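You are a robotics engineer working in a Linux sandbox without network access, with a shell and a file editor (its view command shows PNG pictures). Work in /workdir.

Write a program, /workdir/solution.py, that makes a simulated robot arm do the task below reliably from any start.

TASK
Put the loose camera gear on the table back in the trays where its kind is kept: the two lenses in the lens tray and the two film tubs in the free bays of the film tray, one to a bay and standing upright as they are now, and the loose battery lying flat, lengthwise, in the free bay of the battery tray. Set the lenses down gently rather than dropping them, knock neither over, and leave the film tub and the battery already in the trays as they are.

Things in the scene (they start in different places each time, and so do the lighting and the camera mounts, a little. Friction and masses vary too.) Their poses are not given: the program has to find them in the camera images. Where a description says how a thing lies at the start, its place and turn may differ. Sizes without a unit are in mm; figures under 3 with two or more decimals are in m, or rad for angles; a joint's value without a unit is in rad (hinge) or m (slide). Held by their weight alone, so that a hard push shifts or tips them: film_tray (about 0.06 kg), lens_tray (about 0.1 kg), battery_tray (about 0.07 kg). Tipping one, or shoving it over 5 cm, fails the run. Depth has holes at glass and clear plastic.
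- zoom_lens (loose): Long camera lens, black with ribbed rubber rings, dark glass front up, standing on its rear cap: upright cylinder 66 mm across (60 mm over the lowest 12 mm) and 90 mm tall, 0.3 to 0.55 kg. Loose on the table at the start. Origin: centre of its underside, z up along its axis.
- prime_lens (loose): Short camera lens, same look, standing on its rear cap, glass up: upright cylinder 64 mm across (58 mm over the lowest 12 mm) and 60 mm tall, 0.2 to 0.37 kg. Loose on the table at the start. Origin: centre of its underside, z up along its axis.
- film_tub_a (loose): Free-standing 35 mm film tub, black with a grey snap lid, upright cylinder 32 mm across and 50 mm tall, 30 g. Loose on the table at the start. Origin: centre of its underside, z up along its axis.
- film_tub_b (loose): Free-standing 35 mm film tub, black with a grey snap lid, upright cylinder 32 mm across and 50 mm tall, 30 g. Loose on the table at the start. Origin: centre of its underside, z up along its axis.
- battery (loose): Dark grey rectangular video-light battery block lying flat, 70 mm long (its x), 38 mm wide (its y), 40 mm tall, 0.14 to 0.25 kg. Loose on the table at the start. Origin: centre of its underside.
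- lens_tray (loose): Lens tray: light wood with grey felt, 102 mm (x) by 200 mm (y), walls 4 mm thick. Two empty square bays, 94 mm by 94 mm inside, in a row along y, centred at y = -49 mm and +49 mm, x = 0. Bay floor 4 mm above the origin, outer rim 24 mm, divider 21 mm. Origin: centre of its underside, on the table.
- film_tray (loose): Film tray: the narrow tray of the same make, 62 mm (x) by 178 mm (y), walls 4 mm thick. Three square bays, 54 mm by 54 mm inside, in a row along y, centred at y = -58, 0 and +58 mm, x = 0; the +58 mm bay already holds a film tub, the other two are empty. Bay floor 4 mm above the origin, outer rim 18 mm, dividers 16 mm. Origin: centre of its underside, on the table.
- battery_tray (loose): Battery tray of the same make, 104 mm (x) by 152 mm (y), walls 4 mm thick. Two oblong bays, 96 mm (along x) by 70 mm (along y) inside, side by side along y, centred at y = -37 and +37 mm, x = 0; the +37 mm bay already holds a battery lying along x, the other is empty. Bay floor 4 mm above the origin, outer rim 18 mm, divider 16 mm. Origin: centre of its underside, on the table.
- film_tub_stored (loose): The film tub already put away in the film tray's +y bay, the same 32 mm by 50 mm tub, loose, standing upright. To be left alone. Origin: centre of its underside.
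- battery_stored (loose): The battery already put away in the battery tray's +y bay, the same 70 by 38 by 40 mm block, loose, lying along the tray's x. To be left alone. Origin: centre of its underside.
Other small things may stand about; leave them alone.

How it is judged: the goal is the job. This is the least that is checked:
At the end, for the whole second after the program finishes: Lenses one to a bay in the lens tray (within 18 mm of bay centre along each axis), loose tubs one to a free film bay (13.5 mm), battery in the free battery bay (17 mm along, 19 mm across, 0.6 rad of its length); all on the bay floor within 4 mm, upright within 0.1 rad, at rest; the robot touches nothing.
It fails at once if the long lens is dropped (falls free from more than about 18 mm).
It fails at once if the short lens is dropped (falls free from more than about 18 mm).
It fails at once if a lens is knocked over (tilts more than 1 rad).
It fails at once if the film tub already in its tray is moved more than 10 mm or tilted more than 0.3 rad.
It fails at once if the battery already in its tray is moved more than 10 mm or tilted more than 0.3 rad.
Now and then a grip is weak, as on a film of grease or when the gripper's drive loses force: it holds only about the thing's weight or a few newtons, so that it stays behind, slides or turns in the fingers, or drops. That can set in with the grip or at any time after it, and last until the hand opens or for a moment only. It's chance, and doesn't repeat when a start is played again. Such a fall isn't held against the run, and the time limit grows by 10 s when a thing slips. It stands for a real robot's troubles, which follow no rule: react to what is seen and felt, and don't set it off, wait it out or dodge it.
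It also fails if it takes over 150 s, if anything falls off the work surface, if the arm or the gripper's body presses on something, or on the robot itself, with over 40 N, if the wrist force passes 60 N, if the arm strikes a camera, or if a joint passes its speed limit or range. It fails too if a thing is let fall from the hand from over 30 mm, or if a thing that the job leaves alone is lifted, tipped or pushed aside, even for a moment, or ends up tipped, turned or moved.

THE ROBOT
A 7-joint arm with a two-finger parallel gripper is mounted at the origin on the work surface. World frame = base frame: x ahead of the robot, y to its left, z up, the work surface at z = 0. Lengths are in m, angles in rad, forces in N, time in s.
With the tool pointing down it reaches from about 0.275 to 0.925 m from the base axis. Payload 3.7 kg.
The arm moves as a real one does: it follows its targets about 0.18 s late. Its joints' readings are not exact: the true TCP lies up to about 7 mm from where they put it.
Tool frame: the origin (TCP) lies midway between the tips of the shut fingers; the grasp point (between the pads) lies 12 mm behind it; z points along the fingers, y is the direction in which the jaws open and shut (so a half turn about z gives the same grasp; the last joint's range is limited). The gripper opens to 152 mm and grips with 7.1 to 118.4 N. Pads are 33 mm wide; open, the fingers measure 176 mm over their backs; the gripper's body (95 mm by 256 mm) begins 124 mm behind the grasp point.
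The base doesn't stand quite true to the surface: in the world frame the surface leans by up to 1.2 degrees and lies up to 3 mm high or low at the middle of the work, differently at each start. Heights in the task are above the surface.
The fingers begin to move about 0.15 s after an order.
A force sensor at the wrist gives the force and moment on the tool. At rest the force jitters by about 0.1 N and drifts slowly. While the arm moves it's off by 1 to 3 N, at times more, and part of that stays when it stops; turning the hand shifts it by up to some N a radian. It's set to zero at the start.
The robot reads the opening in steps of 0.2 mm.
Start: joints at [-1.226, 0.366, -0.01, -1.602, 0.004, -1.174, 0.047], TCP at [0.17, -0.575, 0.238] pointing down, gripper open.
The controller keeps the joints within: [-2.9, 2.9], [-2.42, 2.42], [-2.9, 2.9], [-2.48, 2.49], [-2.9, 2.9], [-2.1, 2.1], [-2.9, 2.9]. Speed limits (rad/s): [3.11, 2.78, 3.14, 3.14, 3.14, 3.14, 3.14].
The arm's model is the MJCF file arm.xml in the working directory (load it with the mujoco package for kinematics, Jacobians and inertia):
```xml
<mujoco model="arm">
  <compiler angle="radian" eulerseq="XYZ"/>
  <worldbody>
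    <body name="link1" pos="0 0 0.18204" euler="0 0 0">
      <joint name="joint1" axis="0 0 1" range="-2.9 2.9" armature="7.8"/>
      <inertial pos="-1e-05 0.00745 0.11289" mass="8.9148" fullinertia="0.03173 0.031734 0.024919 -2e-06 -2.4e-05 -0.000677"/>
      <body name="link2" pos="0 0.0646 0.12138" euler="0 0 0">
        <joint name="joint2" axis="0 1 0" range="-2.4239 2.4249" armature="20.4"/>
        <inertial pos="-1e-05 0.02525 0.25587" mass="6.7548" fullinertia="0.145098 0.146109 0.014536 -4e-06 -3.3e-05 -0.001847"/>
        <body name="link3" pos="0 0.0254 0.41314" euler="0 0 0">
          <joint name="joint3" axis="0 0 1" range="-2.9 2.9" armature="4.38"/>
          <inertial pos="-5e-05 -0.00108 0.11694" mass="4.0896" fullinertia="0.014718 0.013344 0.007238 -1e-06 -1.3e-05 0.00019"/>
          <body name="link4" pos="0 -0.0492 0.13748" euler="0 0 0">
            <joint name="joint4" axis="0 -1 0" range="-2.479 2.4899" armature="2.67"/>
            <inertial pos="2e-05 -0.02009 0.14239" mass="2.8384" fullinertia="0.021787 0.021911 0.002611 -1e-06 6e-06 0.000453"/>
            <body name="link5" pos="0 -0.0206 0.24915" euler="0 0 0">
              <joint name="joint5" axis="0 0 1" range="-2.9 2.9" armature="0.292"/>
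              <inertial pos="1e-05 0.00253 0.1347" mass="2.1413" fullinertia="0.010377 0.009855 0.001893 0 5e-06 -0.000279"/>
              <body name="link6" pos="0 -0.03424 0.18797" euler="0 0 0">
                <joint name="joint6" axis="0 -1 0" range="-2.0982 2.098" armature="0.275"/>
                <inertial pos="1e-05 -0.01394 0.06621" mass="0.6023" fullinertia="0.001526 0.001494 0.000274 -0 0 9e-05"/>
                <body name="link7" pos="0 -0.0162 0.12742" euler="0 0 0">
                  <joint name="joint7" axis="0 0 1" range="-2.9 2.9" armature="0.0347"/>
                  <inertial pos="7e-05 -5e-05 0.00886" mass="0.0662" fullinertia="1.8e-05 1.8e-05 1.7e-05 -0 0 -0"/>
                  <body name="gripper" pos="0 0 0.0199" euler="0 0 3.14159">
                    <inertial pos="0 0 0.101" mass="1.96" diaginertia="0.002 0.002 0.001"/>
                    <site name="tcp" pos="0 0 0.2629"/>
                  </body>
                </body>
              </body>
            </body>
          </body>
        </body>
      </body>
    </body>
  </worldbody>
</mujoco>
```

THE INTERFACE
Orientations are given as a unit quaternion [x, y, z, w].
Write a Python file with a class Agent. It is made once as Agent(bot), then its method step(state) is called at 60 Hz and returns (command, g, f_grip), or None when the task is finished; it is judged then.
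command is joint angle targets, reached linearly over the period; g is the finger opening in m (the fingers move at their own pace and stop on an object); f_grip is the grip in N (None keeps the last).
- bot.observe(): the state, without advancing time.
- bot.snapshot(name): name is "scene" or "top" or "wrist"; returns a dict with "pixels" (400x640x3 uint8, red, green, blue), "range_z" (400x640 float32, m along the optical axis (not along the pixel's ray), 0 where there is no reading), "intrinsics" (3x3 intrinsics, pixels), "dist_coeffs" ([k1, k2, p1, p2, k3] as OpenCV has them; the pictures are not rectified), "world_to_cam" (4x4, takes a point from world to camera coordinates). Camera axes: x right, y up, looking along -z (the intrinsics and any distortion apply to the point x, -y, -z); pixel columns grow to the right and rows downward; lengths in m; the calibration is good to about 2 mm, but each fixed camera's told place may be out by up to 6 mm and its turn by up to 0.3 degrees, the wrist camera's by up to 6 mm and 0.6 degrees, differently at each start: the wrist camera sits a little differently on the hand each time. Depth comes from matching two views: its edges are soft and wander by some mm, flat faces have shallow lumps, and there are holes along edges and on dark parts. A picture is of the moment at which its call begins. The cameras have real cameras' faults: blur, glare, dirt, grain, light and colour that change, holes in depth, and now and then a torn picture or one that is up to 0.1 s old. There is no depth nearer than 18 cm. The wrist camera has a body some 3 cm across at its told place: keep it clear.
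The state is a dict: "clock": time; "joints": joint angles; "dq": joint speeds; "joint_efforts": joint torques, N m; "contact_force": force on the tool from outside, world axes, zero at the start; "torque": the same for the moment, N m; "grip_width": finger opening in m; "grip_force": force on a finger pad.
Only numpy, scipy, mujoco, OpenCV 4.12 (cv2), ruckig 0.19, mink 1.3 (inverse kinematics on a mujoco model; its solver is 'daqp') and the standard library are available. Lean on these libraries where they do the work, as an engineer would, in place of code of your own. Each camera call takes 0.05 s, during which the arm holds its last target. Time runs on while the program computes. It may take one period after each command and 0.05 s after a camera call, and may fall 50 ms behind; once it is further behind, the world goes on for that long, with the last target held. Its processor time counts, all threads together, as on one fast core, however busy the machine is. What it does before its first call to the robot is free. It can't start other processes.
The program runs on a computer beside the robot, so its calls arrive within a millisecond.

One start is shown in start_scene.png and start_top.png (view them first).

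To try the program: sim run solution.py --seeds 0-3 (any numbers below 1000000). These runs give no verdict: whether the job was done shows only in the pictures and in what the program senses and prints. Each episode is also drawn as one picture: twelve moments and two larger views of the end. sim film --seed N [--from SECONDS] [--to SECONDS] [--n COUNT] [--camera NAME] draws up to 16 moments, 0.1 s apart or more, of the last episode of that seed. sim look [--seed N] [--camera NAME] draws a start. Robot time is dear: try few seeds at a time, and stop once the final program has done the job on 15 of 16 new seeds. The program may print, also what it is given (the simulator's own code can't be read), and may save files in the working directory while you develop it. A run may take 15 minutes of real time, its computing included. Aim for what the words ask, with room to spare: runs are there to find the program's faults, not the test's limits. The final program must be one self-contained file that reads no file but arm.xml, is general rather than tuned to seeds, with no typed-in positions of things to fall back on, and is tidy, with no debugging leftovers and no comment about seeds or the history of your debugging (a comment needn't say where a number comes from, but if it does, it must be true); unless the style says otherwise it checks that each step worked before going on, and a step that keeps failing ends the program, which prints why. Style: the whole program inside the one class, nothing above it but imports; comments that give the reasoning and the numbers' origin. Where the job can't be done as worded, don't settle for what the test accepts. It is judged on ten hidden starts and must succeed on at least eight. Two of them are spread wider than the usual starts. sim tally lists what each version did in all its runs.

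View /workdir/start_scene.png

View /workdir/start_top.png

```bash
cd /workdir; ls -la; sim --help; cat arm.xml | head -5; nproc; python -c "import matplotlib; print(matplotlib.__version__)"
```

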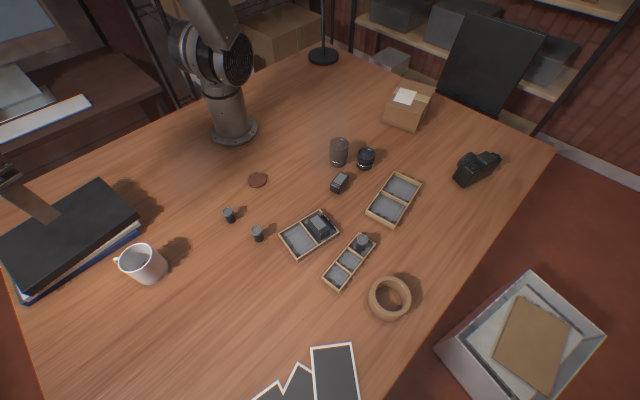

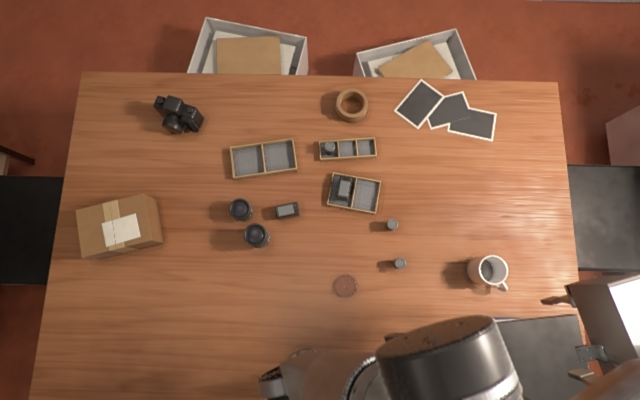

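```text
total 540
drwxr-xr-x  3 agent agent   4096 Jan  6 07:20 .
drwxr-xr-x 23 root  root    4096 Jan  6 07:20 ..
-rw-r--r--  1 agent agent   2421 Jan  1  1970 arm.xml
drwxr-xr-x  2 agent agent   4096 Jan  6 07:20 pics
-rw-r--r--  1 agent agent 289984 Jan  1  1970 start_scene.png
-rw-r--r--  1 agent agent 242279 Jan  1  1970 start_top.png
usage: sim [-h] {run,look,film,tally} ...

positional arguments:
  {run,look,film,tally}

options:
  -h, --help            show this help message and exit
<mujoco model="arm">
  <compiler angle="radian" eulerseq="XYZ"/>
  <worldbody>
    <body name="link1" pos="0 0 0.18204" euler="0 0 0">
      <joint name="joint1" axis="0 0 1" range="-2.9 2.9" armature="7.8"/>
4
Traceback (most recent call last):
  File "<string>", line 1, in <module>
    import matplotlib; print(matplotlib.__version__)
    ^^^^^^^^^^^^^^^^^
ModuleNotFoundError: No module named 'matplotlib'
```

```bash
cd /workdir; for c in run look film tally; do sim $c --help; done; ls pics; python -V; pip list 2>/dev/null
```

```bash
cd /workdir; for s in 1 2 3 4 5 6; do sim look --seed $s --camera top; done; sim look --seed 1 --camera wrist; ls pics
```

```text
usage: sim run [-h] [--seeds SEEDS] [--film] program

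positional arguments:
  program

options:
  -h, --help     show this help message and exit
  --seeds SEEDS
  --film
usage: sim look [-h] [--seed SEED] [--camera CAMERA]

options:
  -h, --help       show this help message and exit
  --seed SEED
  --camera CAMERA
usage: sim film [-h] [--seed SEED] [--from START] [--to STOP] [--n N]
                [--camera CAMERA]

options:
  -h, --help       show this help message and exit
  --seed SEED
  --from START
  --to STOP
  --n N
  --camera CAMERA
usage: sim tally [-h] [program]

positional arguments:
  program

options:
  -h, --help  show this help message and exit
Python 3.13.15
```

```text
picture: /workdir/pics/look_1.png
picture: /workdir/pics/look_2.png
picture: /workdir/pics/look_3.png
picture: /workdir/pics/look_4.png
picture: /workdir/pics/look_5.png
picture: /workdir/pics/look_6.png
picture: /workdir/pics/look_7.png
look_1.png
look_2.png
look_3.png
look_4.png
look_5.png
look_6.png
look_7.png
```

```bash
cd /workdir; python -c "
import cv2,numpy as np
I=[cv2.imread(f'pics/look_{i}.png') for i in range(1,8)]
print([i.shape for i in I])
cv2.imwrite('m.png',np.vstack([np.hstack(I[i:i+2]) for i in (0,2,4)]))"
```

View /workdir/m.png

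View /workdir/pics/look_7.png

```text
[(400, 640, 3), (400, 640, 3), (400, 640, 3), (400, 640, 3), (400, 640, 3), (400, 640, 3), (400, 640, 3)]
```

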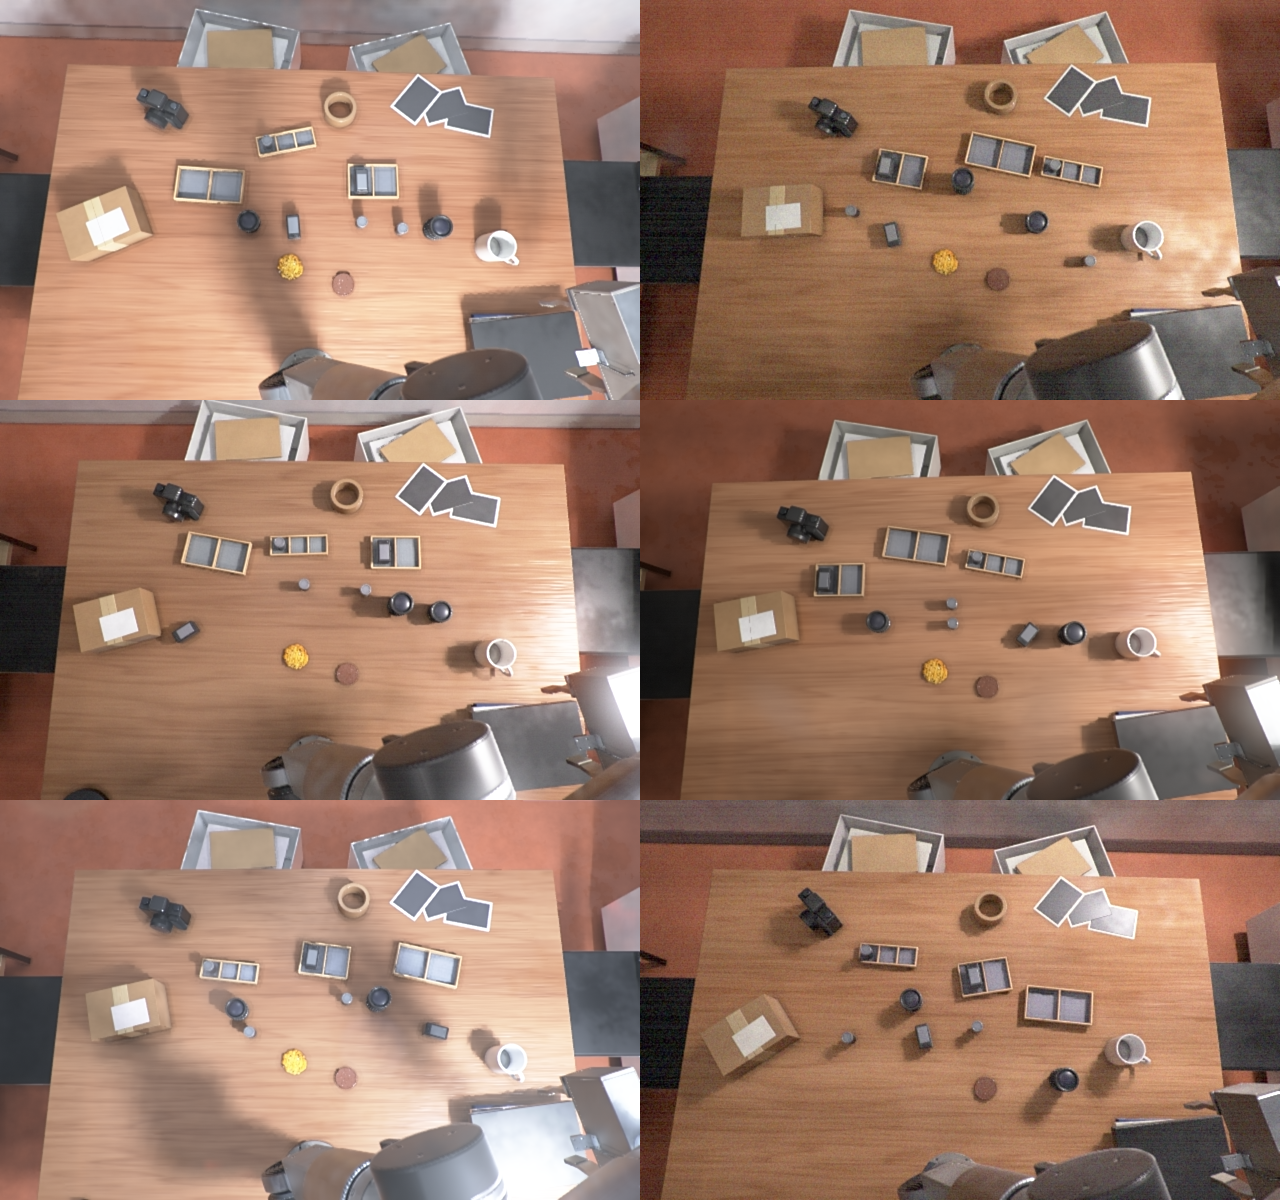

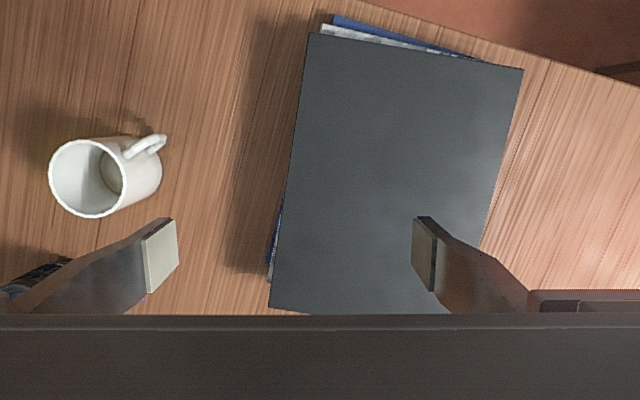

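```bash
cd /workdir; mkdir -p data; cat > probe0.py <<'E'
import numpy as np, pickle, mujoco
class Agent:
    def __init__(s,bot):
        s.bot=bot
        st=bot.observe(); print(st)
        d={n:bot.snapshot(n) for n in ('top','scene','wrist')}
        d['st']=st
        pickle.dump(d,open('data/p0.pkl','wb'))
        m=mujoco.MjModel.from_xml_path('arm.xml');D=mujoco.MjData(m);D.qpos[:]=st['joints'];mujoco.mj_kinematics(m,D)
        T=np.eye(4);T[:3,:3]=D.site_xmat[0].reshape(3,3);T[:3,3]=D.site_xpos[0]
        np.set_printoptions(precision=4,suppress=True)
        print(T)
        for n in ('top','scene','wrist'):
            print(n,d[n].keys(),d[n]['intrinsics'],d[n]['dist_coeffs'],np.linalg.inv(d[n]['world_to_cam']))
        print(np.linalg.inv(T)@np.linalg.inv(d['wrist']['world_to_cam']))
    def step(s,st): return None
E
sim run probe0.py --seeds 1
```

```text
seed 1: ran (1.45 s)
  peaks (forces smoothed over 0.04 s; joint_speed as a share of its limit): {'wrist_N': 0.03, 'joint_speed': 0.0}
  printed:
    {'clock': 0.0, 'joints': array([-1.22622079,  0.3668552 , -0.01002281, -1.60258583,  0.00402457,
           -1.17370277,  0.04679714]), 'dq': array([-1.14902542e-03, -7.89383507e-05,  1.47317114e-03,  1.53545292e-03,
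            5.39143048e-04,  7.23755454e-04,  6.32603960e-04]), 'joint_efforts': array([ 7.59785379e-01, -4.92450041e+01, -1.93655255e+00,  2.14751600e+01,
           -1.07581310e+00,  3.21301325e-02,  3.78084972e-03]), 'contact_force': array([0., 0., 0.]), 'torque': array([ 0.00202768, -0.00463924,  0.00137257]), 'grip_force': 0.0, 'grip_width': 0.15249000000000001}
    [[ 0.2829 -0.9591 -0.0004  0.1696]
     [-0.9591 -0.2829  0.0015 -0.575 ]
     [-0.0015 -0.     -1.      0.2378]
     [ 0.      0.      0.      1.    ]]
    top dict_keys(['pixels', 'range_z', 'intrinsics', 'dist_coeffs', 'world_to_cam']) [[390.05   0.   321.43]
     [  0.   389.66 200.47]
     [  0.     0.     1.  ]] [-0.0533  0.0613  0.0001  0.0002 -0.0203] [[ 0.0146  0.9855 -0.169   0.3163]
     [-0.9995  0.0191  0.025   0.007 ]
     [ 0.0279  0.1685  0.9853  1.1597]
     [ 0.      0.      0.      1.    ]]
    scene dict_keys(['pixels', 'range_z', 'intrinsics', 'dist_coeffs', 'world_to_cam']) [[276.8148   0.     319.5   ]
     [  0.     276.8148 199.5   ]
     [  0.       0.       1.    ]] [ 0.001  -0.0002  0.      0.      0.    ] [[ 0.7224 -0.5534  0.4145  0.8824]
     [ 0.6911  0.5981 -0.4059 -0.3728]
     [-0.0233  0.5797  0.8145  0.7291]
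     [ 0.      0.      0.      1.    ]]
    wrist dict_keys(['pixels', 'range_z', 'intrinsics', 'dist_coeffs', 'world_to_cam']) [[390.76   0.   317.52]
     [  0.   390.24 200.43]
     [  0.     0.     1.  ]] [-0.0522  0.0589  0.0002  0.0008 -0.0194] [[-0.9589  0.2771  0.0614  0.1797]
     [-0.2839 -0.9363 -0.2066 -0.6506]
     [ 0.0003 -0.2156  0.9765  0.4814]
     [ 0.      0.      0.      1.    ]]
    [[ 0.001   0.9768  0.2141  0.075 ]
     [ 1.     -0.0009 -0.0005  0.0117]
     [-0.0003  0.2141 -0.9768 -0.2437]
     [ 0.      0.      0.      1.    ]]
1 run
```

```bash
cd /workdir; cat > probe1.py <<'E'
import numpy as np, pickle, mujoco, mink, ruckig, time, os
from scipy.spatial.transform import Rotation as Rot
class Agent:
    def __init__(s,bot):
        s.bot=bot
        s.m=mujoco.MjModel.from_xml_path('arm.xml')
        s.cfg=mink.Configuration(s.m)
        s.task=mink.FrameTask('tcp','site',1.0,0.5)
        s.post=mink.PostureTask(s.m,cost=[0,0,0.02,0,0,0,0])
        s.post.set_target(np.zeros(7))
        s.st=bot.observe(); s.q=s.st['joints'].copy(); s.g=0.152; s.f=30
        s.rec=[]; s.log=[]
        s.gen=s.run()
    def ik(s,p,yaw,q):
        R=Rot.from_euler('z',yaw).as_matrix()@np.diag([1,-1,-1.])
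        s.task.set_target(mink.SE3.from_rotation_and_translation(mink.SO3.from_matrix(R),np.array(p,float)))
        s.cfg.update(q)
        for i in range(3):
            s.cfg.integrate_inplace(mink.solve_ik(s.cfg,[s.task,s.post],1.0,'daqp',1e-6),1.0)
        return s.cfg.q.copy()
    def move(s,goal):
        o=ruckig.Ruckig(4,1/60);i=ruckig.InputParameter(4);out=ruckig.OutputParameter(4)
        i.current_position=list(s.x);i.target_position=list(goal)
        i.max_velocity=[.4,.4,.3,1.8];i.max_acceleration=[1,1,1,5];i.max_jerk=[6,6,6,30]
        i.synchronization=ruckig.Synchronization.Phase
        while True:
            r=o.update(i,out);out.pass_to_input(i);s.x=np.array(out.new_position)
            s.q=s.ik(s.x[:3],s.x[3],s.q); yield
            if r!=ruckig.Result.Working:break
        for k in range(36): yield
    def snap(s,n,k=2):
        for _ in range(k):
            d=s.bot.snapshot(n);d['name']=n;d['st']=s.bot.observe();d['x']=s.x.copy();s.rec.append(d)
    def run(s):
        s.x=np.array([.17,-.575,.238,-1.284])
        s.snap('top',4);s.snap('scene',2)
        yield from s.move([.3,-.5,.28,-.8])
        for y in (-.25,0,.25):
            yield from s.move([.52,y,.28,0]); s.snap('wrist')
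        for y in (.2,0,-.2):
            yield from s.move([.55,y,.13,0]); s.snap('wrist')
        for yaw in (-1.5,0,1.5):
            yield from s.move([.55,0,.14,yaw]); s.snap('wrist')
        for g in (.1,.06,0.03,0):
            s.g=g
            for k in range(50): yield
            s.snap('wrist',1)
        n=len([f for f in os.listdir('data') if f.startswith('s')])
        pickle.dump((s.rec,s.log),open(f'data/s{time.time():.0f}_{n}.pkl','wb'))
        print(n)
    def step(s,st):
        s.st=st
        try: next(s.gen)
        except StopIteration: return None
        s.log.append((st,s.q.copy(),s.g))
        return s.q,s.g,s.f
E
time sim run probe1.py --seeds 1-2; ls data pics
```

```text
seed 1: ran (23.86 s, 0.07 s of it while the program computed)
  peaks (forces smoothed over 0.04 s; joint_speed as a share of its limit): {'wrist_N': 2.88, 'joint_speed': 0.7}
  printed:
    0
seed 2: ran (23.86 s, 0.07 s of it while the program computed)
  peaks (forces smoothed over 0.04 s; joint_speed as a share of its limit): {'wrist_N': 2.88, 'joint_speed': 0.7}
  printed:
    1
seed 1 drawn, picture: /workdir/pics/film_3_1.png
seed 2 drawn, picture: /workdir/pics/film_3_2.png
2 run
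data:
p0.pkl
s1799220241_0.pkl
s1799220242_1.pkl

pics:
film_3_1.png
film_3_2.png
look_1.png
look_2.png
look_3.png
look_4.png
look_5.png
look_6.png
look_7.png

real	1m11.262s
user	0m0.042s
sys	0m0.009s
```

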